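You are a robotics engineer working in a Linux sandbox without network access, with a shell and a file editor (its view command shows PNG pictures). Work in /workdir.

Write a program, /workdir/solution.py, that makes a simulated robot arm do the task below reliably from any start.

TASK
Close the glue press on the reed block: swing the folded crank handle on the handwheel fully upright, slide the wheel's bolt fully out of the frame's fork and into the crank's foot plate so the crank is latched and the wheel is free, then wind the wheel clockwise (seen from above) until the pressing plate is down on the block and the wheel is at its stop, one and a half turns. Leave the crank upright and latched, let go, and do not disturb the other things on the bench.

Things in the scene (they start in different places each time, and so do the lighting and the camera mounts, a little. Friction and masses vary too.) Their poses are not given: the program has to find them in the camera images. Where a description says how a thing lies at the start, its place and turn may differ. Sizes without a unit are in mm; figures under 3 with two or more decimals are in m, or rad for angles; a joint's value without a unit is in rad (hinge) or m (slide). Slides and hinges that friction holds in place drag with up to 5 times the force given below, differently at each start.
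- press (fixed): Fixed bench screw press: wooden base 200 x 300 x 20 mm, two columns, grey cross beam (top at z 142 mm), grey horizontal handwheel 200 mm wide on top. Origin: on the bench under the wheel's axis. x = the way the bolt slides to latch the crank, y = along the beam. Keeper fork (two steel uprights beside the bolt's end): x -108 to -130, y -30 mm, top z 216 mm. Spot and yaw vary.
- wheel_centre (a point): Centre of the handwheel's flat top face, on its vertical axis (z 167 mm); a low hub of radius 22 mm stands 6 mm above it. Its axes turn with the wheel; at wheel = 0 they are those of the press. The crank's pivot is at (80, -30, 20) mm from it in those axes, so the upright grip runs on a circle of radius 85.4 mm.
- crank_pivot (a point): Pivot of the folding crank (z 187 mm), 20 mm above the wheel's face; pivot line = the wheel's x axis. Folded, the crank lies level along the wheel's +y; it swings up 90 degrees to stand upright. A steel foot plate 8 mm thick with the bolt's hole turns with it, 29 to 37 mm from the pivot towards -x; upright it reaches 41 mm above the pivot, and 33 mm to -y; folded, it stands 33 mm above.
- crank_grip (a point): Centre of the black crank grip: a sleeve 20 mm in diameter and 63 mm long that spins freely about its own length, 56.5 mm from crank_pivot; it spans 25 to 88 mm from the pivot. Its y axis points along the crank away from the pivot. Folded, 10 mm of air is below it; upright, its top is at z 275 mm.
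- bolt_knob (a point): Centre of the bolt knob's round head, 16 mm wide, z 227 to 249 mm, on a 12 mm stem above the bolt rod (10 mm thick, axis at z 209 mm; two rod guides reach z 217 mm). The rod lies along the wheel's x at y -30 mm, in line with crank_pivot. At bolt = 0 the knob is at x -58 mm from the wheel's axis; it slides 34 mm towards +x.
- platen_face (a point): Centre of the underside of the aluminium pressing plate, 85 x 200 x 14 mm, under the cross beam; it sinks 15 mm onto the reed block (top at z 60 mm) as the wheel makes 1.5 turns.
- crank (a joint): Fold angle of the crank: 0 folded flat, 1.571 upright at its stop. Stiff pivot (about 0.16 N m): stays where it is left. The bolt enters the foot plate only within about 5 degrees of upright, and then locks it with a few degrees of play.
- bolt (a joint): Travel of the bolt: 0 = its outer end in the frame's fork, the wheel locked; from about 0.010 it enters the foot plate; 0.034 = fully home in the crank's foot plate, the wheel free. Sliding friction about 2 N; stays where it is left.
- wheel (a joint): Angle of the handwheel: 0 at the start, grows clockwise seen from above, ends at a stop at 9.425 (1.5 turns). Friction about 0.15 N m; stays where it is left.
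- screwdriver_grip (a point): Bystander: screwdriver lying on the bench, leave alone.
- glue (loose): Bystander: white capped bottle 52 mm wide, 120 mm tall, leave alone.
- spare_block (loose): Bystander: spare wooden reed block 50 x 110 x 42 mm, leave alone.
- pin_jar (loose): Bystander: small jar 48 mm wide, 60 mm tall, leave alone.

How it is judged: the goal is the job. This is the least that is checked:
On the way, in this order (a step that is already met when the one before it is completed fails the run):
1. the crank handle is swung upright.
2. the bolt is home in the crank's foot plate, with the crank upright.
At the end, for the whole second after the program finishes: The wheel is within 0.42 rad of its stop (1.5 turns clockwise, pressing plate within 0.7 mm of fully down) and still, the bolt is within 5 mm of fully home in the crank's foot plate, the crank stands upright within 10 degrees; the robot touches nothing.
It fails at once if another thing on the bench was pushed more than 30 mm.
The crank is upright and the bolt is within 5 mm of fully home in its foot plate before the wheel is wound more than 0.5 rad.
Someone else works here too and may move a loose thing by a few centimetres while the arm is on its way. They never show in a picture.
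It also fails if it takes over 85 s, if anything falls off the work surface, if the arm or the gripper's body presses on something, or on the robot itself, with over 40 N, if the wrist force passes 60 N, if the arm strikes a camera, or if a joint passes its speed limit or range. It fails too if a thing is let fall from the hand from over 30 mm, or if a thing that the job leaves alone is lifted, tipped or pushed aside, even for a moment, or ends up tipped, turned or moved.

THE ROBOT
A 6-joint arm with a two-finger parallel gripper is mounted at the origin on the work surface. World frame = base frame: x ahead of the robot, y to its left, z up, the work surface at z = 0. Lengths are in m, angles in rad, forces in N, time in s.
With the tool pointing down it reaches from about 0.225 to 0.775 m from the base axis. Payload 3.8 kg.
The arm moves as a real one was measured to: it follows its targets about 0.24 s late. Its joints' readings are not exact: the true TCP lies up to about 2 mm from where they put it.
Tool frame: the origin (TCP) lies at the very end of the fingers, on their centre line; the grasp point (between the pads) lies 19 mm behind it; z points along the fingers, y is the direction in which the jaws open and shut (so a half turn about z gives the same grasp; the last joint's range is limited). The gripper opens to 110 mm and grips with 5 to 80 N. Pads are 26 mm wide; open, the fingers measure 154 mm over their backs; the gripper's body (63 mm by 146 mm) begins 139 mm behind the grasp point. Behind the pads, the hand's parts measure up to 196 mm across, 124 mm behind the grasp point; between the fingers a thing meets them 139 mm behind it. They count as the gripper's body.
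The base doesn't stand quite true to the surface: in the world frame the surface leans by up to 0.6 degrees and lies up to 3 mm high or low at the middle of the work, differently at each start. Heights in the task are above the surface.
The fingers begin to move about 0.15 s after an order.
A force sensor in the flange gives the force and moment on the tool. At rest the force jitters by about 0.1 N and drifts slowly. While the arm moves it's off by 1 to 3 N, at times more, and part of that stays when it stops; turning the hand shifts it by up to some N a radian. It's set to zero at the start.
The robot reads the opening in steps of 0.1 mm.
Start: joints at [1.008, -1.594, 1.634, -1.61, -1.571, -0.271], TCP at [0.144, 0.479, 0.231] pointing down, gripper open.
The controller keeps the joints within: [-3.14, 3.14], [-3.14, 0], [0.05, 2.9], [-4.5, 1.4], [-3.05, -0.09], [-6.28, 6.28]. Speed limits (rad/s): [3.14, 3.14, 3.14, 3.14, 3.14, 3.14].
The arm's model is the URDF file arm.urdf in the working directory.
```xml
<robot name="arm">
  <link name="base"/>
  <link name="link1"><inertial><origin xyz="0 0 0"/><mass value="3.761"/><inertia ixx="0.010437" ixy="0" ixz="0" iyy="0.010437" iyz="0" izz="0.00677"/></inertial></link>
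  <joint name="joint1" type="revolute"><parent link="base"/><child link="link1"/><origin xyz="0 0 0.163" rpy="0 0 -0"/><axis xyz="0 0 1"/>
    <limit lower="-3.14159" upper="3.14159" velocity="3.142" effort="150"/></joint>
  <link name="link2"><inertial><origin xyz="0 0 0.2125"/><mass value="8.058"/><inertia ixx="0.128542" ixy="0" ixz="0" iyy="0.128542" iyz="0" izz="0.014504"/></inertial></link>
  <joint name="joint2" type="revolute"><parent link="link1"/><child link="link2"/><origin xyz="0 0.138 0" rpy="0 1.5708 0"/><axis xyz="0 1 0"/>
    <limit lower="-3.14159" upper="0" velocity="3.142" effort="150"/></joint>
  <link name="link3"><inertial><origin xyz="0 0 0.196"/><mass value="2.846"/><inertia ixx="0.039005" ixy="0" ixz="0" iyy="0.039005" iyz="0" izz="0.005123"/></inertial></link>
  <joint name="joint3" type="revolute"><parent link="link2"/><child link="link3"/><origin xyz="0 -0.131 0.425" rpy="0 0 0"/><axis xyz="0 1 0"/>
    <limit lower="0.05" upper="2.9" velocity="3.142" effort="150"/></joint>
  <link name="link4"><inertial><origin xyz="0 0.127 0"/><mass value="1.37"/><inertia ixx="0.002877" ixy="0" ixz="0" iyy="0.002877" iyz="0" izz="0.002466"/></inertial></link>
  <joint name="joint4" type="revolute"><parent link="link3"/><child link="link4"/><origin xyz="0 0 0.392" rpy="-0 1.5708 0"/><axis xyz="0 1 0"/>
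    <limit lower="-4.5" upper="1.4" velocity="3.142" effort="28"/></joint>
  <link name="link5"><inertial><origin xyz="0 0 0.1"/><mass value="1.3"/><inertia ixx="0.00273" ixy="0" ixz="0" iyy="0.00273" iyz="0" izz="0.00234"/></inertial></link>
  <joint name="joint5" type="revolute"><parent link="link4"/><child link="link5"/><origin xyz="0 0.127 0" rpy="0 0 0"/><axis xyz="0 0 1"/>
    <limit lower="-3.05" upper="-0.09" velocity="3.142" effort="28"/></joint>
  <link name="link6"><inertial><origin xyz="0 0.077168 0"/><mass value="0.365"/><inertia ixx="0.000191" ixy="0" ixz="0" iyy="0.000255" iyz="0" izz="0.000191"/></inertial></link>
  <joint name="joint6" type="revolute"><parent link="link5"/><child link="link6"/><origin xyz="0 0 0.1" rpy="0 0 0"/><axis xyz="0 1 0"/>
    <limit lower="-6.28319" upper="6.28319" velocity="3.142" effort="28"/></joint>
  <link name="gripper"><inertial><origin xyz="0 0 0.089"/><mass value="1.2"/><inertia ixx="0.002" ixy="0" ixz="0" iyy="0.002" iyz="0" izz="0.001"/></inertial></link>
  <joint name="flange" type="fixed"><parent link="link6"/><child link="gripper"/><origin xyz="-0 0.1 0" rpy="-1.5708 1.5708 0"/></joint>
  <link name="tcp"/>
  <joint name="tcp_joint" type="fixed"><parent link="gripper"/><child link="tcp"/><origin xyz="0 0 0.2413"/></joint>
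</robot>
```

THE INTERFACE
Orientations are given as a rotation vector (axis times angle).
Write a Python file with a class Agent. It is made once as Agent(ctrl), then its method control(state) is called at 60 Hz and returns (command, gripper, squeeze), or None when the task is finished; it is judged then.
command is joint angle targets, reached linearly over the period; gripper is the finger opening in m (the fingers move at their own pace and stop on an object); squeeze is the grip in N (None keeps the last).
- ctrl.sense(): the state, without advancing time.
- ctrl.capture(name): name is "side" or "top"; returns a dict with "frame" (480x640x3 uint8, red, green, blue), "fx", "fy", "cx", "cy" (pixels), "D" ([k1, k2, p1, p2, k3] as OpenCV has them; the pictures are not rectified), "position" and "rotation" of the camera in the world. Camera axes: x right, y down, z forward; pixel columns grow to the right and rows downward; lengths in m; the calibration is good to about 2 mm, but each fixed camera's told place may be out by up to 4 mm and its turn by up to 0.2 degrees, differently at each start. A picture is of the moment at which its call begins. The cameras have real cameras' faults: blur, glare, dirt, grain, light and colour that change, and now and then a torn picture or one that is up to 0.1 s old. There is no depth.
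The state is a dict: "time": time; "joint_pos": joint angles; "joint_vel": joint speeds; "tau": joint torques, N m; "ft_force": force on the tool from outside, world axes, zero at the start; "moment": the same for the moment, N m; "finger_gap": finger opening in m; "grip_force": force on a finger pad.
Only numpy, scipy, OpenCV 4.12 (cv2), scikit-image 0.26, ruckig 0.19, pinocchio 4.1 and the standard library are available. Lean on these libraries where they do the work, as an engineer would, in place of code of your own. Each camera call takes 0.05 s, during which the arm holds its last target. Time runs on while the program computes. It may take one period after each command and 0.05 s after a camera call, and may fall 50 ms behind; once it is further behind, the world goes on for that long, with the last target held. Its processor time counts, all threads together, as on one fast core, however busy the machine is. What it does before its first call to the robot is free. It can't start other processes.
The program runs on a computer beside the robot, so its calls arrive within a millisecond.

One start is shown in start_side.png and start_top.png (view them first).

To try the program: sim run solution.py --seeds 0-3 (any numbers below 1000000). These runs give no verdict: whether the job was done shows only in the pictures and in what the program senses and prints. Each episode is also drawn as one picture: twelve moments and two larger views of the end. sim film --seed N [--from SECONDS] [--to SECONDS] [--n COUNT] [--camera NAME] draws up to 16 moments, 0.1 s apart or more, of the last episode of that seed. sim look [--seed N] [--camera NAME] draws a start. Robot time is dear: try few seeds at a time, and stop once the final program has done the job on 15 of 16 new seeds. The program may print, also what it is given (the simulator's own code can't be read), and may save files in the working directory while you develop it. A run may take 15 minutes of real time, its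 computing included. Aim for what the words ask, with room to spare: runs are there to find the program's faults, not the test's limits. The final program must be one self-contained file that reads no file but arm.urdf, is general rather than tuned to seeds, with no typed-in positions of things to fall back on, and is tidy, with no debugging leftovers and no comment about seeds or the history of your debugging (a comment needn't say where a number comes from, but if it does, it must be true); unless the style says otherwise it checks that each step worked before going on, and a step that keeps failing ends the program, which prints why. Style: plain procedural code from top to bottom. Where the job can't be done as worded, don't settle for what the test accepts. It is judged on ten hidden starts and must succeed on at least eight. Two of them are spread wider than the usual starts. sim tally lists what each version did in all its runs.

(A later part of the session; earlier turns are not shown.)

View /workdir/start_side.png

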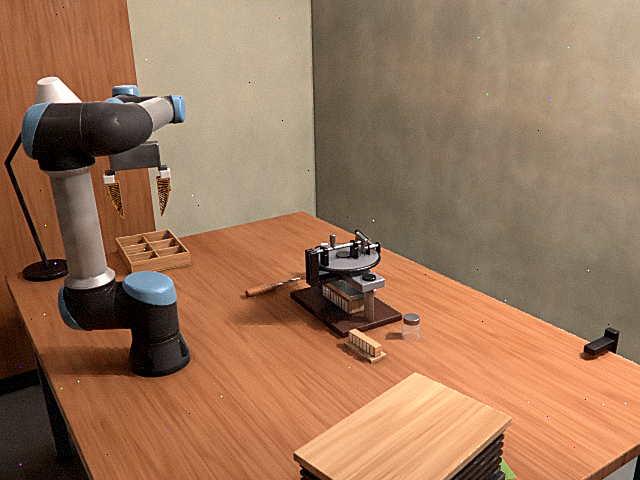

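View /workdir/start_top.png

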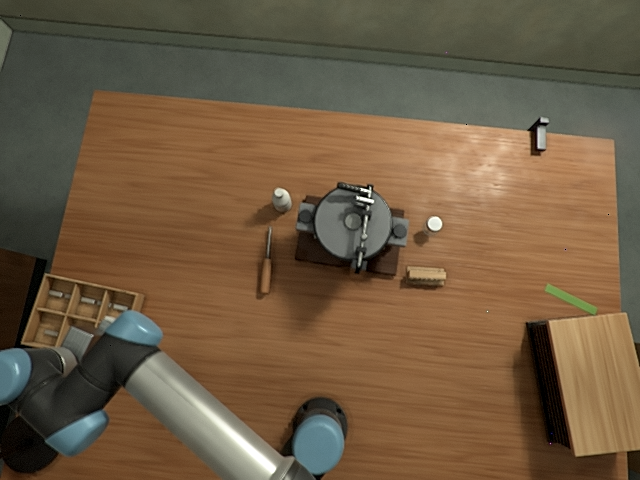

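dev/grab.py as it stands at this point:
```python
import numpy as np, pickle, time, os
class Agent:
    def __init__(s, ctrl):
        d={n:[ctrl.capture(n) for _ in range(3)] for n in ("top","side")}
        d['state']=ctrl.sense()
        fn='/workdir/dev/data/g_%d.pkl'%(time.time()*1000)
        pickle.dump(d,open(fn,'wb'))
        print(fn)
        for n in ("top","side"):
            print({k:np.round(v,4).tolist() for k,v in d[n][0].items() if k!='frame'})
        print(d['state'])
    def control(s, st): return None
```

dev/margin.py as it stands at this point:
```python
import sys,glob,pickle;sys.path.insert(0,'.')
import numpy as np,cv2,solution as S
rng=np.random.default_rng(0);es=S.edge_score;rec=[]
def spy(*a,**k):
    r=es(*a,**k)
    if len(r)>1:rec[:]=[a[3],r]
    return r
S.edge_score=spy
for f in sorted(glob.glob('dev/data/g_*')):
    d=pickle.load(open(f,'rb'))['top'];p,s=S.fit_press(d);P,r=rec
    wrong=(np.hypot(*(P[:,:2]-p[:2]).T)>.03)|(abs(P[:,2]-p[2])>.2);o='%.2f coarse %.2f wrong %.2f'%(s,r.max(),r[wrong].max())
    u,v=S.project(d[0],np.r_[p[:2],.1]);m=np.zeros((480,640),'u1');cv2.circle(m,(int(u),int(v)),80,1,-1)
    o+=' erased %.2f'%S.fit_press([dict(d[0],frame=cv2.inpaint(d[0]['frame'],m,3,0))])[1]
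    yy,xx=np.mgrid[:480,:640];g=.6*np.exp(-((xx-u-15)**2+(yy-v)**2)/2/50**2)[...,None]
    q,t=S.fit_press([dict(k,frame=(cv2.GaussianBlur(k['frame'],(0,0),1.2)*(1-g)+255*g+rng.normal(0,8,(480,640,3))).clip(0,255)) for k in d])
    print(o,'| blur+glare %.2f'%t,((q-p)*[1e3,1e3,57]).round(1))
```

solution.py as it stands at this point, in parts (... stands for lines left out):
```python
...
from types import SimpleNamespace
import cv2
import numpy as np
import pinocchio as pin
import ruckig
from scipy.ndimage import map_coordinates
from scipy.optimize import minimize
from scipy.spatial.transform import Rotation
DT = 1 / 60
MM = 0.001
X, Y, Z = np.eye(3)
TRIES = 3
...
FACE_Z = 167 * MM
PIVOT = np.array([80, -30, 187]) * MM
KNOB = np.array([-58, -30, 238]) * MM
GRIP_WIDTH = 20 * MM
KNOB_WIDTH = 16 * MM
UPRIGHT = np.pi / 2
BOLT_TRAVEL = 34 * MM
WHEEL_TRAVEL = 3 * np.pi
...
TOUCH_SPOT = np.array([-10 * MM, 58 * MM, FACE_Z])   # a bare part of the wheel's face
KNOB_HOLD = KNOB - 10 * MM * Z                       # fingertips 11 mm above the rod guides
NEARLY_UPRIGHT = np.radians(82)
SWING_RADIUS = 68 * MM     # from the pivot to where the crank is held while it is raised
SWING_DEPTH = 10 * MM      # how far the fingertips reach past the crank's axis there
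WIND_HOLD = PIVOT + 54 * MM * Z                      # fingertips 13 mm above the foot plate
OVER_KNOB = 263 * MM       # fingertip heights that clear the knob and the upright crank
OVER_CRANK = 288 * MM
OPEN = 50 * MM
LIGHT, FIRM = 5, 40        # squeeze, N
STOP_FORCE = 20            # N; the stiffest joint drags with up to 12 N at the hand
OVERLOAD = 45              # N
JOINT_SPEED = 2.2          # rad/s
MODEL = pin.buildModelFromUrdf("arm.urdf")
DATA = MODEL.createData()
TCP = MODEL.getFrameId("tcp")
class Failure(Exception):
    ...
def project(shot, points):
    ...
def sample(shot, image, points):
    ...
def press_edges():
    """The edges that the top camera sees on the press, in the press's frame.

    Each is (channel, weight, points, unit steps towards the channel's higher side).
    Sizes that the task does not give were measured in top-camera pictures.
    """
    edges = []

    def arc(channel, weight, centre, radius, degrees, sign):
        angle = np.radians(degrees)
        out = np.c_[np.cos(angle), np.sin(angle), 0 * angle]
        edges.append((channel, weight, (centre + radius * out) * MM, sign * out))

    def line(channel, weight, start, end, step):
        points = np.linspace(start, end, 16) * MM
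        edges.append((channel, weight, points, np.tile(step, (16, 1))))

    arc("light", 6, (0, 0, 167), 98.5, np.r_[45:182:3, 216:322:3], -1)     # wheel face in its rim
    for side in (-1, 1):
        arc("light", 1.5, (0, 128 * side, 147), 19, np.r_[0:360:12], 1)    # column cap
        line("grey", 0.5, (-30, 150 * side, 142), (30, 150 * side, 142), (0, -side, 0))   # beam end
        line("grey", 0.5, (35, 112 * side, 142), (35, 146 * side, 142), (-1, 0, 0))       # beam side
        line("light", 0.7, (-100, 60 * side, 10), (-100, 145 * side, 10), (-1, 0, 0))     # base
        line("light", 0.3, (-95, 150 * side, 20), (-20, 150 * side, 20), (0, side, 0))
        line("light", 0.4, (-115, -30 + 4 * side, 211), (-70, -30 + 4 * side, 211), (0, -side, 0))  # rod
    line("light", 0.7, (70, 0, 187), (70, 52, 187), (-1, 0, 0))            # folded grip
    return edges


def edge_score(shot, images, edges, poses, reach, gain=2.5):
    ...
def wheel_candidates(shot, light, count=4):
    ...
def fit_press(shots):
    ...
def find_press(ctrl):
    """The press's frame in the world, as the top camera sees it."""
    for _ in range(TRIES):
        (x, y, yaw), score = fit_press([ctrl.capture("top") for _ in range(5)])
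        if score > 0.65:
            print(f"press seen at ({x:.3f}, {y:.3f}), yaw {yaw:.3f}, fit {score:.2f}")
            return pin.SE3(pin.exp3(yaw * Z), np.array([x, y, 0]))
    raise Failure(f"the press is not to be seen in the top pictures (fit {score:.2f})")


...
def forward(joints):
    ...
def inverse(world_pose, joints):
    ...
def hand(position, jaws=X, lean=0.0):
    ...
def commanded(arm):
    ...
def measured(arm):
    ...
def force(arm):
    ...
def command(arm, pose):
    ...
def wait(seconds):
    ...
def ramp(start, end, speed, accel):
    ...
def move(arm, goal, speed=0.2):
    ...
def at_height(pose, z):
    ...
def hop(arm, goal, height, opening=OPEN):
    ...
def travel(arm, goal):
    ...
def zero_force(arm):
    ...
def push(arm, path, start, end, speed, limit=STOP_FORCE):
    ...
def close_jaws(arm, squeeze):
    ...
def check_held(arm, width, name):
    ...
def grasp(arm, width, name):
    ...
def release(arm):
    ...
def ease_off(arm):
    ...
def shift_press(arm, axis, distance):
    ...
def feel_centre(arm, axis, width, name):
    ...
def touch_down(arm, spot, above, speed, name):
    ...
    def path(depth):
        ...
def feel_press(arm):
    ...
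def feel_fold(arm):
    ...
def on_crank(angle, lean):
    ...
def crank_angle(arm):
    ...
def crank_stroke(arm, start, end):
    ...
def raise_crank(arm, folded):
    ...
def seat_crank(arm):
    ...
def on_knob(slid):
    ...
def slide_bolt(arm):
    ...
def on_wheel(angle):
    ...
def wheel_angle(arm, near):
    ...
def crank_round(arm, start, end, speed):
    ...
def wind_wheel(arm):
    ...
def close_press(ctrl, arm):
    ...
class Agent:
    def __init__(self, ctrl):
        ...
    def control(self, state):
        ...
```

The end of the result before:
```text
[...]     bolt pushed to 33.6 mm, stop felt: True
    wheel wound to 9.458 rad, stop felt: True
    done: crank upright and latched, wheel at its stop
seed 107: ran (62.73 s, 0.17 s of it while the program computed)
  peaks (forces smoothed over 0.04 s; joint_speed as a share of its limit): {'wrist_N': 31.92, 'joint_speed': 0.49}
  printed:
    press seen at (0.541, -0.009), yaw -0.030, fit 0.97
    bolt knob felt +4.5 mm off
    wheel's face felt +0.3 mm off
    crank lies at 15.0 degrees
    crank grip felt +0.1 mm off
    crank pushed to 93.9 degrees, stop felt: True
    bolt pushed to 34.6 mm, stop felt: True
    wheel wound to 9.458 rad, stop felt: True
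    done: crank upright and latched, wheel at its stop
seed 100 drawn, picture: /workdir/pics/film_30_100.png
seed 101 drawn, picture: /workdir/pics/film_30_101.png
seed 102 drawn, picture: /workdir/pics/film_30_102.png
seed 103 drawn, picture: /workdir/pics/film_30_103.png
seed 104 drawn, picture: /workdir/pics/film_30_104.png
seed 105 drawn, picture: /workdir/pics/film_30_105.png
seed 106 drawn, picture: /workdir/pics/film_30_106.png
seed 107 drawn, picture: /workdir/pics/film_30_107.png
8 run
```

```bash
cd /workdir; cat > dev/films.py <<'E'
import sys,cv2,glob
t=[cv2.resize(cv2.imread(f)[820:1030,790:1030],None,fx=2,fy=2,interpolation=cv2.INTER_CUBIC) for f in sorted(glob.glob(sys.argv[1]))]
cv2.imwrite('/tmp/z.png',cv2.vconcat([cv2.hconcat(t[i:i+4]) for i in range(0,len(t),4)]))
E
python dev/films.py 'pics/film_30_*'; sim look --seed 105 --camera top; cp $(ls -t pics/* | head -1) /tmp/l.png
```

View /tmp/z.png

View /tmp/l.png

```text
picture: /workdir/pics/look_1.png
```

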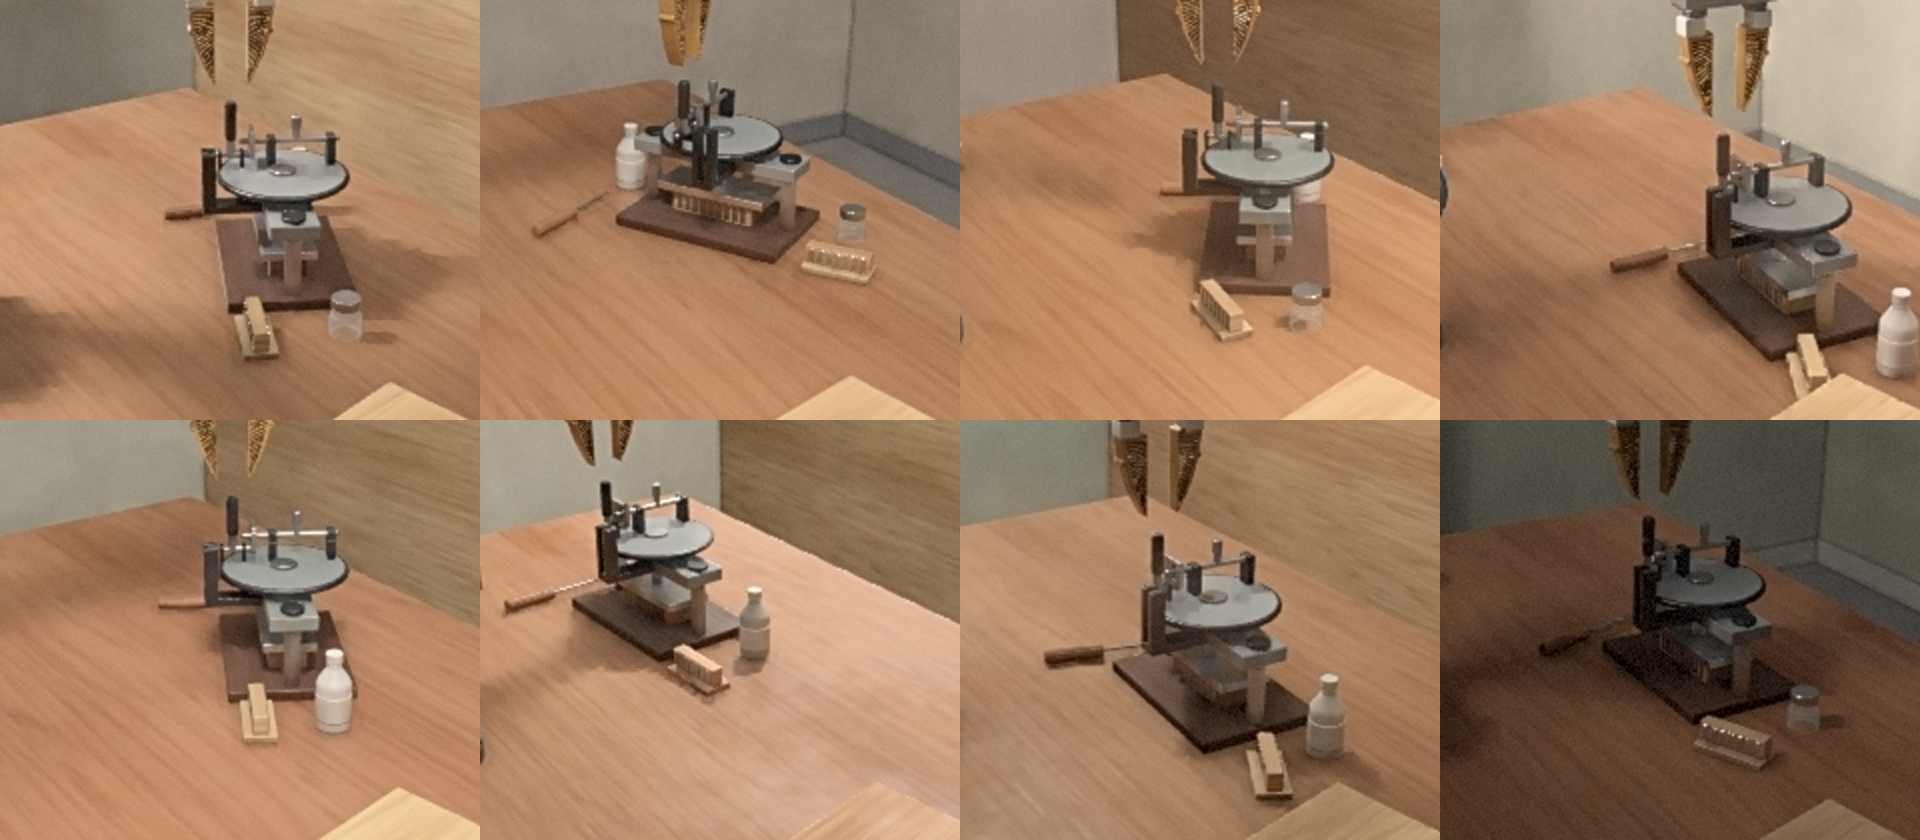

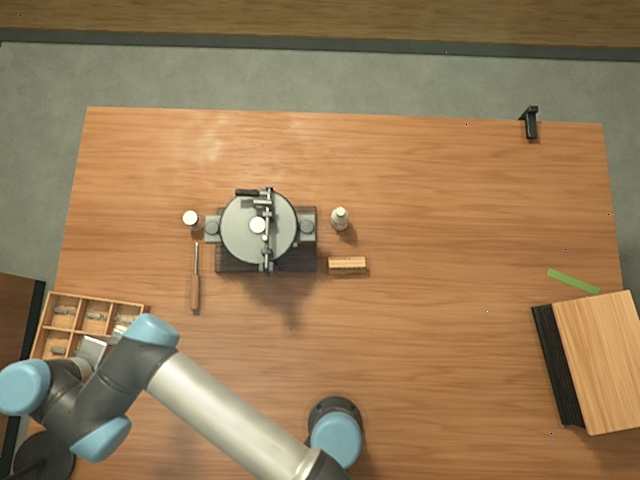

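```bash
cd /workdir; sim run dev/grab.py --seeds 105 >/dev/null; sim run dev/grab.py --seeds 20-39 >/dev/null; cat > dev/per.py <<'E'
import sys,glob,pickle;sys.path.insert(0,'.')
import numpy as np,cv2,solution as S
es=S.edge_score;rec={}
def spy(*a,**k):
    rec['a']=a;return es(*a,**k)
S.edge_score=spy;out=[]
for f in sorted(glob.glob('dev/data/g_*'))[12:]:
    d=pickle.load(open(f,'rb'))['top'];p,s=S.fit_press(d);sh,im,E=rec['a'][:3]
    print('r%.3f off%4.0f'%(np.hypot(*p[:2]),np.degrees(p[2]-np.arctan2(p[1],p[0]))),(p*[1e3,1e3,57.3]).round(1),'%.2f'%s,' '.join('%4.1f'%es(sh,im,[e],p,.003,gain=50)[0] for e in E))
    c=d[0];R=S.pin.exp3(p[2]*S.Z);u,v=S.project(c,np.array([p[0],p[1],.167]));u=int(u)-68;v=int(v)-65
    o=cv2.resize(c['frame'][v:v+136,u:u+136,::-1],None,fx=2,fy=2,interpolation=cv2.INTER_CUBIC)
    for e in E:
        for a,b in zip(*S.project(c,e[2]@R.T+[p[0],p[1],0])): o[min(271,int((b-v+.5)*2)),min(271,int((a-u+.5)*2))]=(0,255,0)
    out.append(o)
cv2.imwrite('/tmp/z.png',cv2.vconcat([cv2.hconcat(out[i:i+7]) for i in range(0,21,7)]))
E
python dev/per.py
```

View /tmp/z.png

```text
r0.570 off -21 [521.9 228.    2.2] 0.72  1.0 -0.1  1.0  1.0  1.0  1.0  0.9  0.0  1.0  1.0  1.0  1.0  0.5 -0.1
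r0.597 off  -6 [596.  -31.9  -8.6] 0.83  1.0  0.8  1.0  1.0  1.0  1.0  1.0  0.1  1.0  1.0  1.0  0.1  0.9  0.4
r0.543 off  20 [543.  -10.5  18.6] 0.92  1.0  0.9  1.0  1.0  0.4  1.0  1.0  0.9  1.0  1.0  0.7  1.0  0.5  1.0
r0.487 off -37 [471.  124.6 -22.4] 0.92  1.0  0.7  1.0  1.0  1.0  1.0  0.4  0.8  1.0  1.0  1.0  1.0  0.6  1.0
r0.603 off -22 [594.5 104.  -12.5] 0.79  1.0  0.5  1.0  1.0  1.0  1.0  1.0  0.4  1.0  1.0  0.4  1.0  0.6 -0.3
r0.618 off -14 [618.   16.5 -12.9] 0.92  1.0  0.5  1.0  1.0  1.0  1.0  0.9  0.9  1.0  1.0  1.0  1.0  0.9  1.0
r0.634 off  14 [ 6.143e+02 -1.576e+02 -5.000e-01] 0.82  1.0  0.9  1.0  1.0  1.0  0.7  0.6  0.4  1.0  1.0  1.0  1.0  0.5 -0.6
r0.604 off  -9 [ 585.  -152.2  -23.9] 0.85  1.0  0.0  1.0  1.0  1.0  1.0  0.5  0.7  1.0  1.0  1.0  1.0  1.0  1.0
r0.496 off  10 [494.  -48.1   4. ] 0.98  1.0  1.0  1.0  1.0  0.8  0.9  0.9  1.0  1.0  1.0  1.0  0.9  1.0  1.0
r0.527 off -20 [509.5 135.5  -5.6] 0.89  1.0  0.8  1.0  1.0  0.8  0.1  0.9  0.7  1.0  1.0  1.0  0.9  1.0  0.4
r0.503 off  -5 [495.9 -85.1 -15.1] 0.92  1.0  0.9  1.0  1.0  1.0  1.0  0.9  0.4  1.0  1.0  1.0  1.0  0.9  1.0
r0.490 off -19 [486.7 -54.6 -25.8] 0.84  1.0  0.2  1.0  1.0  1.0  0.1  0.8  0.6  1.0  1.0  1.0  1.0  0.9  1.0
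r0.594 off  22 [ 585.  -105.6   11.6] 0.95  1.0  0.9  1.0  1.0  0.7  1.0  0.9  1.0  1.0  1.0  0.8  1.0  0.8  0.8
r0.583 off   6 [578.4 -76.4  -1.6] 0.88  1.0  0.7  1.0  1.0  1.0 -0.0  0.8  0.7  1.0  1.0  1.0  1.0  0.8  0.5
r0.598 off  11 [598.2   8.5  11.4] 0.86  0.9  0.7  1.0  1.0  1.0  1.0  0.9  0.5  1.0  1.0  1.0  1.0  0.9  1.0
r0.554 off -28 [551.8 -51.  -33.5] 0.85  1.0  0.9  1.0  1.0  0.5  0.8  1.0  0.9  1.0  1.0 -0.9  1.0  1.0  1.0
r0.577 off   9 [ 560.8 -136.6   -4.6] 0.94  1.0  0.8  1.0  1.0  1.0  1.0  0.8  0.8  1.0  1.0  1.0  1.0  0.9  1.0
r0.510 off  -5 [505.8 -64.4 -12.5] 0.84  1.0  0.7  1.0  1.0  0.8  0.9  0.5  0.7  1.0  1.0  1.0  1.0  0.4  0.1
r0.533 off   9 [533.3  14.2  10.2] 0.95  1.0  0.7  1.0  1.0  0.9  1.0  0.8  1.0  1.0  1.0  1.0  1.0  0.8  1.0
r0.595 off  24 [591.5 -64.2  17.5] 0.70  0.9  0.3  1.0  1.0  0.7 -0.7  0.9  0.5  1.0  1.0  1.0  1.0  1.0 -0.5
r0.497 off  -7 [496.4 -16.   -9.3] 0.85  1.0  0.3  1.0  1.0  0.7  1.0  0.8  0.5  1.0  1.0  1.0  1.0  1.0  1.0
```

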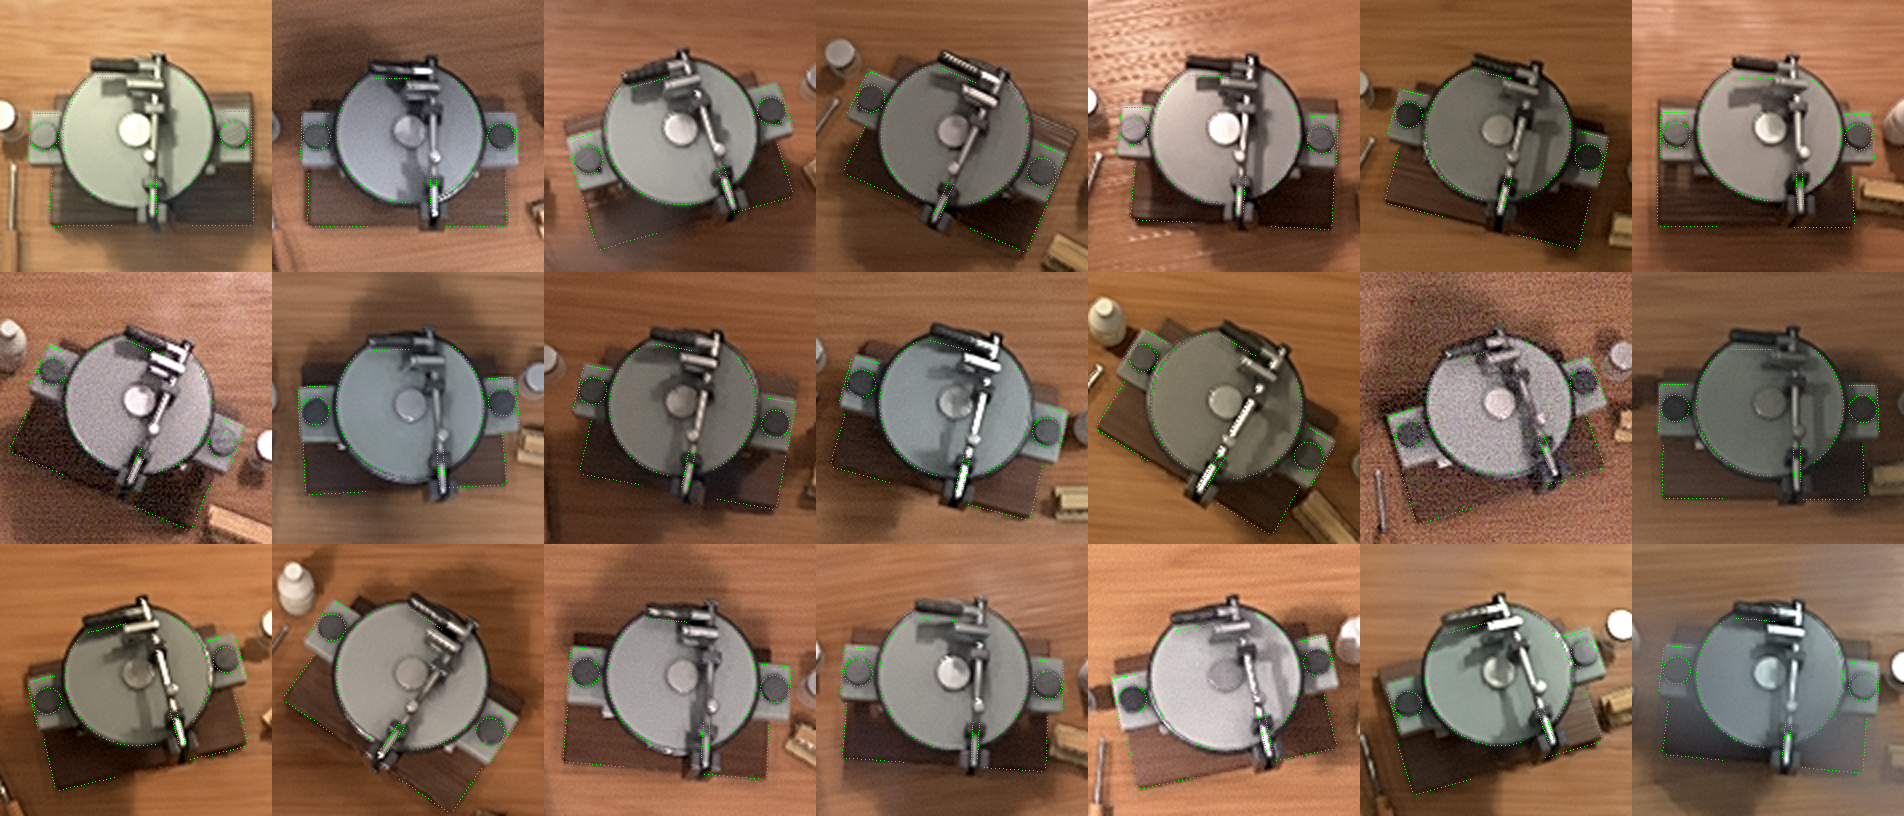

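```bash
cd /workdir; cp solution.py dev/prev.py; python - <<'E'
s=open('solution.py').read()
a=s.index('    arc("light", 6');b=s.index('    return edges')
s=s[:a]+'''    # The wheel's face inside its dark rim, leaving out where the crank and the bolt cross it.
    arc("light", 6, (0, 0, 167), 98.5, np.r_[45:182:3, 216:322:3], -1)
    for side in (-1, 1):
        # Column cap; it can mirror the lamp, so it counts for little.
        arc("light", 0.5, (0, 128 * side, 147), 19, np.r_[0:360:12], 1)
        # End and side of the grey beam.
        line("grey", 1.0, (-30, 150 * side, 142), (30, 150 * side, 142), (0, -side, 0))
        line("grey", 1.0, (35, 112 * side, 142), (35, 146 * side, 142), (-1, 0, 0))
        # Front and side of the dark base.
        line("light", 0.7, (-100, 60 * side, 10), (-100, 145 * side, 10), (-1, 0, 0))
        line("light", 0.3, (-95, 150 * side, 20), (-20, 150 * side, 20), (0, side, 0))
        # The bright bolt rod in its guide and the fork.
        rod_y = -30 + 4 * side
        line("light", 0.8, (-115, rod_y, 211), (-70, rod_y, 211), (0, -side, 0))
'''+s[b:]
s=s.replace("if score > 0.65:","if score > 0.6:")
open('solution.py','w').write(s)
E
cat > dev/cmp.py <<'E'
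import sys,glob,pickle;sys.path[:0]=['.','dev']
import numpy as np,cv2,solution as S,prev
es=S.edge_score;rec=[];rng=np.random.default_rng(0)
def spy(*a,**k):
    r=es(*a,**k)
    if len(r)>1:rec[:]=[a[3],r]
    return r
S.edge_score=spy
for f in sorted(glob.glob('dev/data/g_*')):
    d=pickle.load(open(f,'rb'))['top'];p,s=S.fit_press(d);P,r=rec
    flip=abs(P[:,2]-p[2])>.5
    u,v=S.project(d[0],np.r_[p[:2],.1]);m=np.zeros((480,640),'u1');cv2.circle(m,(int(u),int(v)),80,1,-1)
    e=S.fit_press([dict(d[0],frame=cv2.inpaint(d[0]['frame'],m,3,0))])[1]
    yy,xx=np.mgrid[:480,:640];g=.6*np.exp(-((xx-u-15)**2+(yy-v)**2)/2/50**2)[...,None]
    q,t=S.fit_press([dict(k,frame=(cv2.GaussianBlur(k['frame'],(0,0),1.2)*(1-g)+255*g+rng.normal(0,8,(480,640,3))).clip(0,255)) for k in d])
    print('%.2f flipmargin %.2f erased %.2f'%(s,r.max()-r[flip].max(),e),'vs prev',((p-prev.fit_press(d)[0])*[1e3,1e3,57]).round(1),'glare %.2f'%t,((q-p)*[1e3,1e3,57]).round(1))
E
python dev/cmp.py
```

```text
0.89 flipmargin 0.14 erased 0.49 vs prev [0.1 0.8 0.1] glare 0.87 [-0.2  0.   0.2]
0.92 flipmargin 0.18 erased 0.41 vs prev [0.3 0.5 0.2] glare 0.91 [-1.7  1.1 -0.4]
0.93 flipmargin 0.13 erased 0.30 vs prev [-0.5  0.1  0.1] glare 0.93 [-0.1 -0.2 -0.2]
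0.95 flipmargin 0.12 erased 0.46 vs prev [0.  0.1 0.2] glare 0.94 [-1.4 -0.3 -0.1]
0.92 flipmargin 0.15 erased 0.18 vs prev [ 0.6  0.1 -0.1] glare 0.92 [-0.3  0.4  0.2]
0.91 flipmargin 0.14 erased 0.35 vs prev [ 1.  -0.4 -0.5] glare 0.89 [-1.7  0.3  0.5]
0.94 flipmargin 0.14 erased 0.32 vs prev [-0.1  0.3  0.1] glare 0.90 [-1.  -0.2  0.2]
0.95 flipmargin 0.10 erased 0.30 vs prev [-0.4  0.2  0. ] glare 0.93 [-0.2 -0.4 -0.4]
0.95 flipmargin 0.16 erased 0.27 vs prev [ 1.  -0.1 -0.3] glare 0.94 [-1.  -0.1  0.3]
0.95 flipmargin 0.10 erased 0.32 vs prev [ 0.4 -0.   0. ] glare 0.92 [-0.   0.  -0.2]
0.92 flipmargin 0.15 erased 0.28 vs prev [0.4 0.1 0.2] glare 0.95 [-3.7  2.   0.3]
0.94 flipmargin 0.11 erased 0.29 vs prev [ 0.   0.5 -0. ] glare 0.95 [-0.4  0.   0.1]
0.90 flipmargin 0.12 erased 0.27 vs prev [-0.   0.6 -0.1] glare 0.83 [-0.3  0.  -0.2]
0.93 flipmargin 0.16 erased 0.23 vs prev [ 0.1 -0.   0. ] glare 0.93 [-0.6  0.5  0.2]
0.93 flipmargin 0.11 erased 0.27 vs prev [-0.4 -0.1 -0.1] glare 0.85 [ 0.1 -0.3 -0. ]
0.93 flipmargin 0.11 erased 0.29 vs prev [-0.6  0.4 -0.2] glare 0.89 [-1.8  0.6 -0.2]
0.90 flipmargin 0.11 erased 0.29 vs prev [0.3 0.7 0.2] glare 0.90 [-1.3  0.1 -0.5]
0.96 flipmargin 0.13 erased 0.45 vs prev [0.1 0.7 0.5] glare 0.92 [-1.1  0.3 -0.2]
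0.93 flipmargin 0.13 erased 0.36 vs prev [ 0.3 -0.2 -0.4] glare 0.85 [-0.8  0.3  0.3]
0.93 flipmargin 0.15 erased 0.39 vs prev [-0.1  0.1 -0. ] glare 0.91 [-1.   0.6 -0. ]
0.98 flipmargin 0.10 erased 0.24 vs prev [0.4 0.1 0. ] glare 0.95 [-4.5 -0.4 -0. ]
0.95 flipmargin 0.10 erased 0.27 vs prev [-0.1 -0.1 -0. ] glare 0.85 [-0.8  0.3  0.4]
0.95 flipmargin 0.14 erased 0.24 vs prev [-0.  -0.7 -0.1] glare 0.93 [-0.2  0.3 -0.1]
0.91 flipmargin 0.10 erased 0.49 vs prev [1.3 1.  0.5] glare 0.91 [-0.8  0.9 -0.4]
0.96 flipmargin 0.12 erased 0.21 vs prev [ 0.2  0.2 -0.1] glare 0.94 [-0.4 -0.6 -0.2]
0.94 flipmargin 0.17 erased 0.19 vs prev [ 0.1  0.5 -0. ] glare 0.84 [-0.4  0.2 -0.4]
0.95 flipmargin 0.12 erased 0.35 vs prev [ 0.4 -0.7 -0.2] glare 0.95 [-0.4  0.5  0.4]
0.87 flipmargin 0.06 erased 0.18 vs prev [-0.5  0.2 -0.5] glare 0.77 [ 1.2 -0.2  0.5]
0.95 flipmargin 0.13 erased 0.25 vs prev [ 1.4 -0.5 -0.3] glare 0.95 [-1.8  0.2  0.1]
0.91 flipmargin 0.14 erased 0.22 vs prev [-0.5  0.3  0. ] glare 0.90 [-0.9  0.4 -0.1]
0.97 flipmargin 0.12 erased 0.40 vs prev [-0.1  0.5  0. ] glare 0.95 [-0.2 -0.1 -0.5]
0.86 flipmargin 0.12 erased 0.30 vs prev [ 0.6 -0.5 -0.1] glare 0.87 [-0.4  0.3  0.4]
0.92 flipmargin 0.13 erased 0.39 vs prev [ 0.8 -0.4  0.4] glare 0.80 [-0.7 -0.6 -0.6]
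```

```bash
cd /workdir; sim run solution.py --seeds 200-207 > dev/a.txt; grep -v 'drawn\|printed' dev/a.txt | sed 's/peaks (.*)://' | tr -s ' ' | tr '\n' '|' | sed 's/|seed/\nseed/g'; python dev/films.py 'pics/film_*_20[0-7].png'
```

View /tmp/z.png

```text
seed 200: ran (64.08 s, 0.37 s of it while the program computed)| {'wrist_N': 34.59, 'joint_speed': 0.49}| press seen at (0.521, 0.102), yaw -0.570, fit 0.93| bolt knob felt +3.9 mm off| wheel's face felt +2.6 mm off| crank lies at 4.0 degrees| crank grip felt +0.8 mm off| crank pushed to 93.6 degrees, stop felt: True| bolt pushed to 34.3 mm, stop felt: True| wheel wound to 9.460 rad, stop felt: True| done: crank upright and latched, wheel at its stop
seed 201: ran (64.72 s, 0.32 s of it while the program computed)| {'wrist_N': 30.3, 'joint_speed': 0.43}| press seen at (0.610, 0.134), yaw 0.479, fit 0.97| bolt knob felt -2.3 mm off| wheel's face felt -0.2 mm off| crank lies at 0.1 degrees| crank grip felt +0.3 mm off| crank pushed to 93.0 degrees, stop felt: True| bolt pushed to 33.9 mm, stop felt: True| wheel wound to 9.444 rad, stop felt: True| done: crank upright and latched, wheel at its stop
seed 202: ran (63.17 s, 0.3 s of it while the program computed)| {'wrist_N': 30.43, 'joint_speed': 0.41}| press seen at (0.583, -0.075), yaw 0.126, fit 0.93| bolt knob felt -0.4 mm off| wheel's face felt -1.3 mm off| crank lies at 10.7 degrees| crank grip felt +1.7 mm off| crank pushed to 94.2 degrees, stop felt: True| bolt pushed to 33.8 mm, stop felt: True| wheel wound to 9.457 rad, stop felt: True| done: crank upright and latched, wheel at its stop
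seed 203: ran (64.68 s, 0.29 s of it while the program computed)| {'wrist_N': 30.35, 'joint_speed': 0.43}| press seen at (0.573, -0.109), yaw 0.005, fit 0.89| bolt knob felt -5.3 mm off| wheel's face felt +3.4 mm off| crank lies at 2.6 degrees| crank grip felt +0.8 mm off| crank pushed to 94.7 degrees, stop felt: True| bolt pushed to 33.5 mm, stop felt: True| wheel wound to 9.453 rad, stop felt: True| done: crank upright and latched, wheel at its stop
seed 204: ran (62.78 s, 0.12 s of it while the program computed)| {'wrist_N': 32.76, 'joint_speed': 0.49}| press seen at (0.575, 0.160), yaw -0.339, fit 0.86| bolt knob felt +1.6 mm off| wheel's face felt +3.7 mm off| crank lies at 8.6 degrees| crank grip felt -1.0 mm off| crank pushed to 92.6 degrees, stop felt: True| bolt pushed to 35.1 mm, stop felt: True| wheel wound to 9.455 rad, stop felt: True| done: crank upright and latched, wheel at its stop
seed 205: ran (65.11 s, 0.41 s of it while the program computed)| {'wrist_N': 32.83, 'joint_speed': 0.49}| press seen at (0.564, -0.205), yaw -0.645, fit 0.96| bolt knob felt -2.2 mm off| wheel's face felt +1.1 mm off| crank lies at 5.6 degrees| crank grip felt +5.0 mm off| crank pushed to 94.9 degrees, stop felt: True| bolt pushed to 34.1 mm, stop felt: True| wheel wound to 9.460 rad, stop felt: True| done: crank upright and latched, wheel at its stop
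seed 206: ran (63.78 s, 0.06 s of it while the program computed)| {'wrist_N': 32.72, 'joint_speed': 0.49}| press seen at (0.596, -0.110), yaw -0.476, fit 0.97| bolt knob felt -1.9 mm off| wheel's face felt -0.4 mm off| crank lies at 9.9 degrees| crank grip felt +3.1 mm off| crank pushed to 94.3 degrees, stop felt: True| bolt pushed to 34.3 mm, stop felt: True| wheel wound to 9.454 rad, stop felt: True| done: crank upright and latched, wheel at its stop
seed 207: ran (66.31 s, 0.44 s of it while the program computed)| {'wrist_N': 31.16, 'joint_speed': 0.49}| press seen at (0.553, 0.100), yaw -0.009, fit 0.94| bolt knob felt -0.7 mm off| wheel's face felt +3.1 mm off| crank lies at 0.0 degrees| crank grip felt +7.4 mm off| crank pushed to 95.1 degrees, stop felt: True| bolt pushed to 34.6 mm, stop felt: True| wheel wound to 9.456 rad, stop felt: True| done: crank upright and latched, wheel at its stop|8 run|
```

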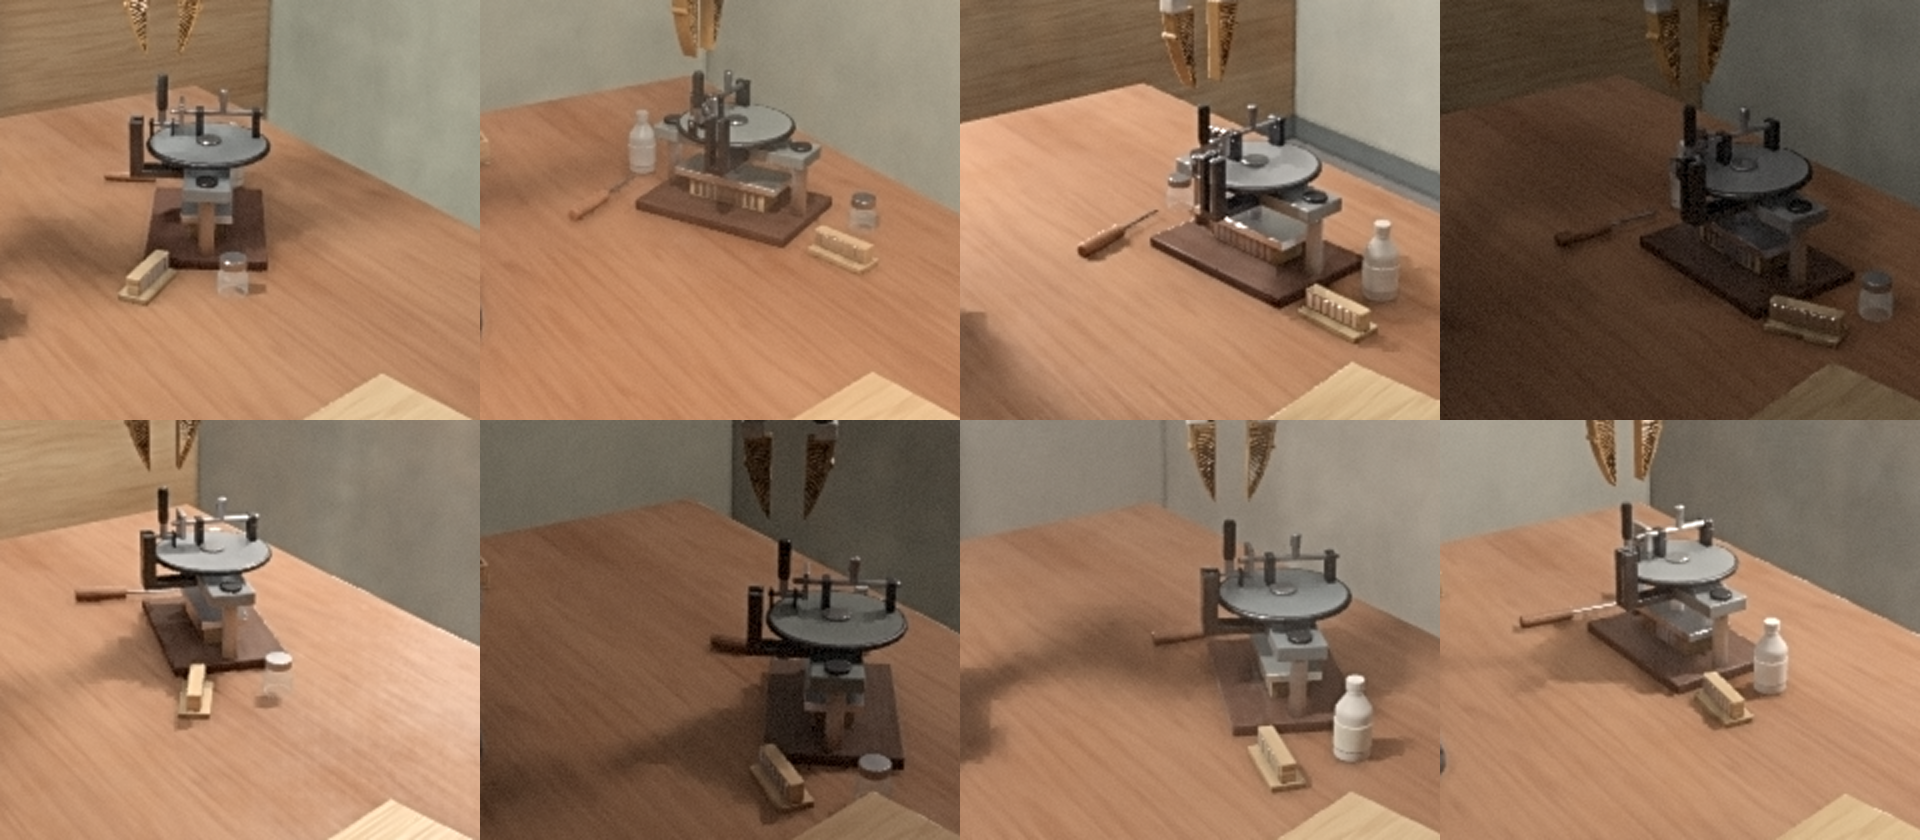

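```bash
cd /workdir; sim run solution.py --seeds 208-215 > dev/b.txt; grep -v 'drawn\|printed' dev/b.txt | sed 's/peaks (.*)://' | tr -s ' ' | tr '\n' '|' | sed 's/|seed/\nseed/g'; python dev/films.py 'pics/film_*_2[01][0-9].png'; python -c "
import cv2;cv2.imwrite('/tmp/z.png',cv2.imread('/tmp/z.png')[840:])"; echo; sim tally; tail -62 solution.py
```

View /tmp/z.png

```text
seed 208: ran (61.88 s, 0.16 s of it while the program computed)| {'wrist_N': 30.12, 'joint_speed': 0.42}| press seen at (0.619, 0.111), yaw 0.469, fit 0.92| bolt knob felt -0.4 mm off| wheel's face felt +2.2 mm off| crank lies at 15.5 degrees| crank grip felt +3.0 mm off| crank pushed to 94.3 degrees, stop felt: True| bolt pushed to 34.3 mm, stop felt: True| wheel wound to 9.448 rad, stop felt: True| done: crank upright and latched, wheel at its stop
seed 209: ran (64.35 s, 0.2 s of it while the program computed)| {'wrist_N': 31.66, 'joint_speed': 0.49}| press seen at (0.619, 0.019), yaw -0.405, fit 0.87| bolt knob felt +5.1 mm off| wheel's face felt +1.7 mm off| crank lies at 7.5 degrees| crank grip felt +3.0 mm off| crank pushed to 93.3 degrees, stop felt: True| bolt pushed to 35.1 mm, stop felt: True| wheel wound to 9.453 rad, stop felt: True| done: crank upright and latched, wheel at its stop
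seed 210: ran (65.22 s, 0.15 s of it while the program computed)| {'wrist_N': 31.89, 'joint_speed': 0.49}| press seen at (0.544, -0.026), yaw -0.176, fit 0.93| bolt knob felt +6.4 mm off| wheel's face felt +0.0 mm off| crank lies at 4.4 degrees| crank grip felt +1.5 mm off| crank pushed to 92.6 degrees, stop felt: True| bolt pushed to 34.7 mm, stop felt: True| wheel wound to 9.454 rad, stop felt: True| done: crank upright and latched, wheel at its stop
seed 211: ran (65.41 s, 0.23 s of it while the program computed)| {'wrist_N': 32.62, 'joint_speed': 0.49}| press seen at (0.491, 0.014), yaw -0.017, fit 0.86| bolt knob felt +0.6 mm off| wheel's face felt +0.4 mm off| crank lies at 2.1 degrees| crank grip felt +6.1 mm off| crank pushed to 92.6 degrees, stop felt: True| bolt pushed to 34.7 mm, stop felt: True| wheel wound to 9.455 rad, stop felt: True| done: crank upright and latched, wheel at its stop
seed 212: ran (63.35 s, 0.2 s of it while the program computed)| {'wrist_N': 32.8, 'joint_speed': 0.43}| press seen at (0.503, -0.029), yaw 0.085, fit 0.94| bolt knob felt +1.0 mm off| wheel's face felt +3.8 mm off| crank lies at 4.3 degrees| crank grip felt -1.1 mm off| crank pushed to 93.0 degrees, stop felt: True| bolt pushed to 33.4 mm, stop felt: True| wheel wound to 9.456 rad, stop felt: True| done: crank upright and latched, wheel at its stop
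seed 213: ran (63.42 s, 0.08 s of it while the program computed)| {'wrist_N': 32.25, 'joint_speed': 0.49}| press seen at (0.511, 0.148), yaw 0.141, fit 0.94| bolt knob felt -4.3 mm off| wheel's face felt +2.2 mm off| crank lies at 15.1 degrees| crank grip felt +5.9 mm off| crank pushed to 94.5 degrees, stop felt: True| bolt pushed to 34.1 mm, stop felt: True| wheel wound to 9.457 rad, stop felt: True| done: crank upright and latched, wheel at its stop
seed 214: ran (62.47 s, 0.13 s of it while the program computed)| {'wrist_N': 31.26, 'joint_speed': 0.42}| press seen at (0.533, -0.062), yaw 0.276, fit 0.93| bolt knob felt -0.3 mm off| wheel's face felt +1.8 mm off| crank lies at 14.2 degrees| crank grip felt +5.6 mm off| crank pushed to 95.6 degrees, stop felt: True| bolt pushed to 32.7 mm, stop felt: True| wheel wound to 9.467 rad, stop felt: True| done: crank upright and latched, wheel at its stop
seed 215: ran (65.46 s, 0.16 s of it while the program computed)| {'wrist_N': 30.27, 'joint_speed': 0.43}| press seen at (0.507, -0.151), yaw 0.220, fit 0.92| bolt knob felt -2.1 mm off| wheel's face felt +1.4 mm off| crank lies at 0.0 degrees| crank grip felt +4.8 mm off| crank pushed to 96.9 degrees, stop felt: True| bolt pushed to 32.9 mm, stop felt: True| wheel wound to 9.469 rad, stop felt: True| done: crank upright and latched, wheel at its stop|8 run|
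version 1, dev/grab.py: 33 runs, on seeds 0-11,20-39,105; peak wrist force 0 N, highest fall 0 mm, largest shift of a thing to be left alone 0 mm
version 2, dev/exp1.py: 1 runs, on seeds 0; peak wrist force 10 N, highest fall 0 mm, largest shift of a thing to be left alone 0 mm
version 3, dev/logged.py: 7 runs, on seeds 0-4; peak wrist force 32 N, highest fall 0 mm, largest shift of a thing to be left alone 0 mm
version 4, dev/fault.py: 2 runs, on seeds 8-9; peak wrist force 33 N, highest fall 0 mm, largest shift of a thing to be left alone 0 mm
version 5, solution.py: 8 runs, on seeds 100-107; peak wrist force 33 N, highest fall 0 mm, largest shift of a thing to be left alone 0 mm
version 6, solution.py as it stands: 16 runs, on seeds 200-215; peak wrist force 35 N, highest fall 0 mm, largest shift of a thing to be left alone 0 mm
        load = force(arm)
        if load @ np.cross(Z, outward) > STOP_FORCE:
            return True, angle
        for axis in (outward, Z):
            shift_press(arm, axis, load @ axis * 0.25 * MM * DT)
        yield from command(arm, on_wheel(angle))
    return False, end


def wind_wheel(arm):
    """Wind briskly to just short of the stop, then creep up to it."""
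    creep_from = WHEEL_TRAVEL - 0.12
    angle = 0.0
    yield from hop(arm, on_wheel(angle), OVER_CRANK)
    for _ in range(TRIES):
        yield from zero_force(arm)
        yield from grasp(arm, GRIP_WIDTH, "crank grip")
        stopped, angle = yield from crank_round(arm, angle, max(angle, creep_from), 0.8)
        if not stopped:
            stopped, angle = yield from crank_round(arm, angle, WHEEL_TRAVEL + 0.25, 0.11)
        check_held(arm, GRIP_WIDTH, "crank grip")
        angle = wheel_angle(arm, near=angle)
        print(f"wheel wound to {angle:.3f} rad, stop felt: {stopped}")
        yield from ease_off(arm)
        if stopped and angle > WHEEL_TRAVEL - 0.06:
            return
        yield from move(arm, on_wheel(angle))
    raise Failure("the wheel does not come to its stop")


# ---------------------------------------------------------------- the job

def close_press(ctrl, arm):
    try:
        arm.press = find_press(ctrl)
        yield from feel_press(arm)
        folded = yield from feel_fold(arm)
        yield from raise_crank(arm, folded)
        yield from seat_crank(arm)
        yield from slide_bolt(arm)
        yield from wind_wheel(arm)
        yield from move(arm, at_height(commanded(arm), OVER_CRANK + 20 * MM))
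        print("done: crank upright and latched, wheel at its stop")
    except Failure as failure:
        print(f"giving up: {failure}")
        arm.joints, arm.opening = arm.state["joint_pos"], OPEN
    yield from wait(0.6)


class Agent:
    def __init__(self, ctrl):
        state = ctrl.sense()
        self.arm = SimpleNamespace(state=state, joints=np.array(state["joint_pos"]),
                                   opening=state["finger_gap"], squeeze=LIGHT,
                                   force_zero=np.zeros(3), press=None)
        self.steps = close_press(ctrl, self.arm)

    def control(self, state):
        self.arm.state = state
        for _ in self.steps:
            return self.arm.joints, self.arm.opening, self.arm.squeeze
        return None
```

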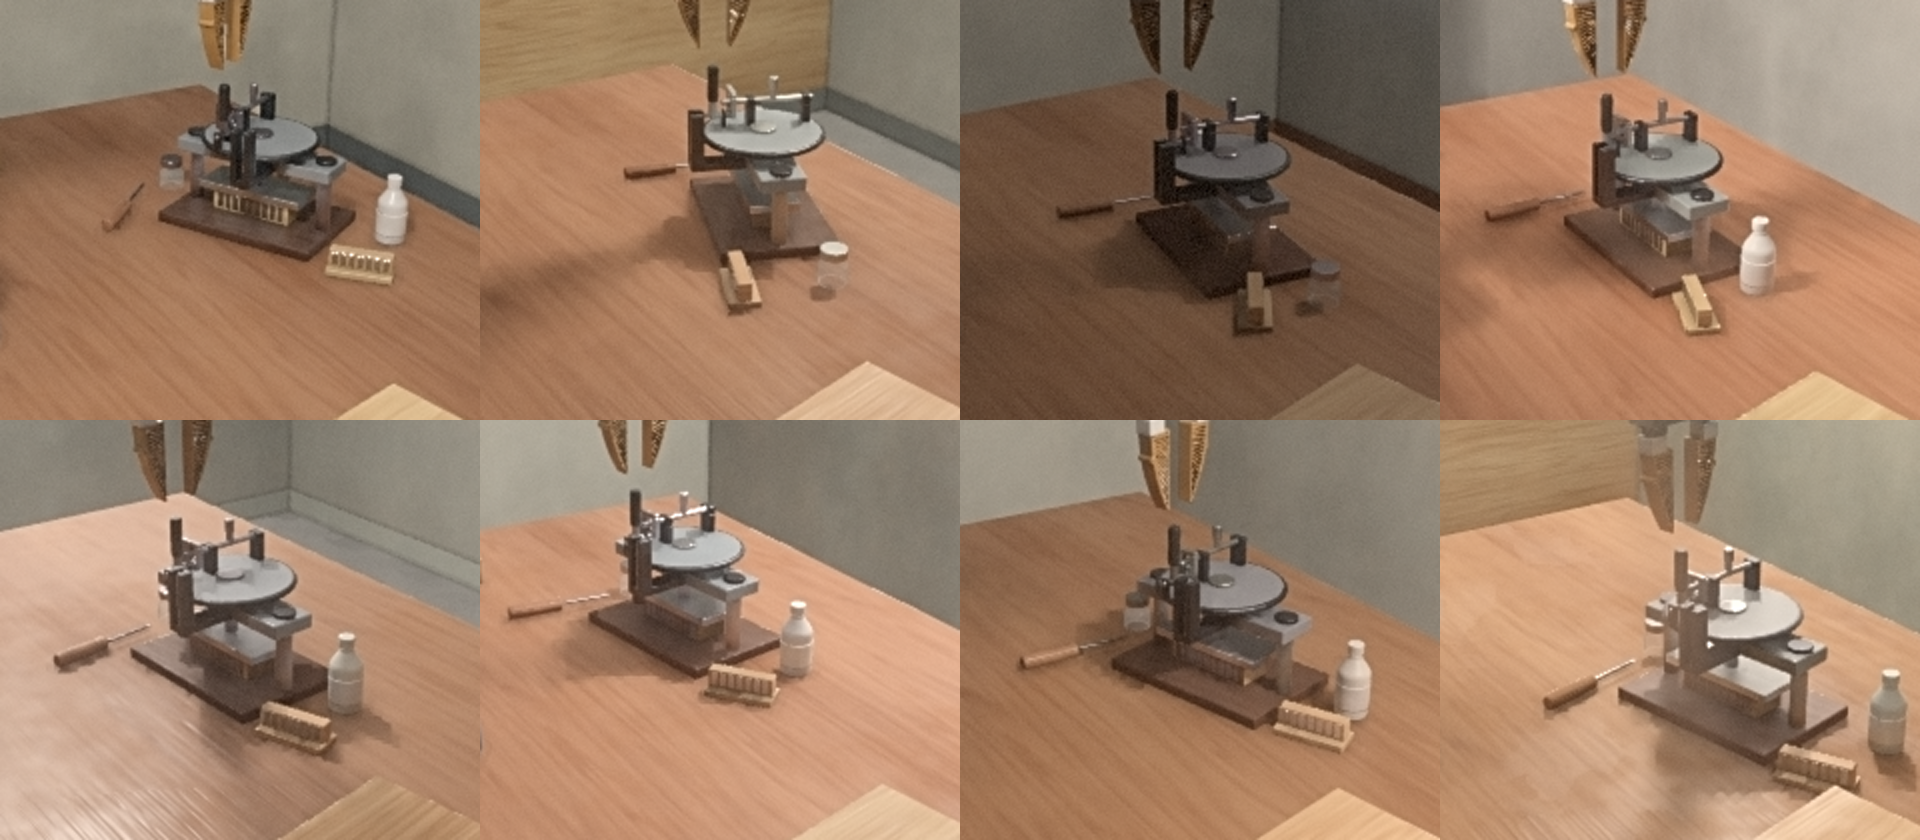

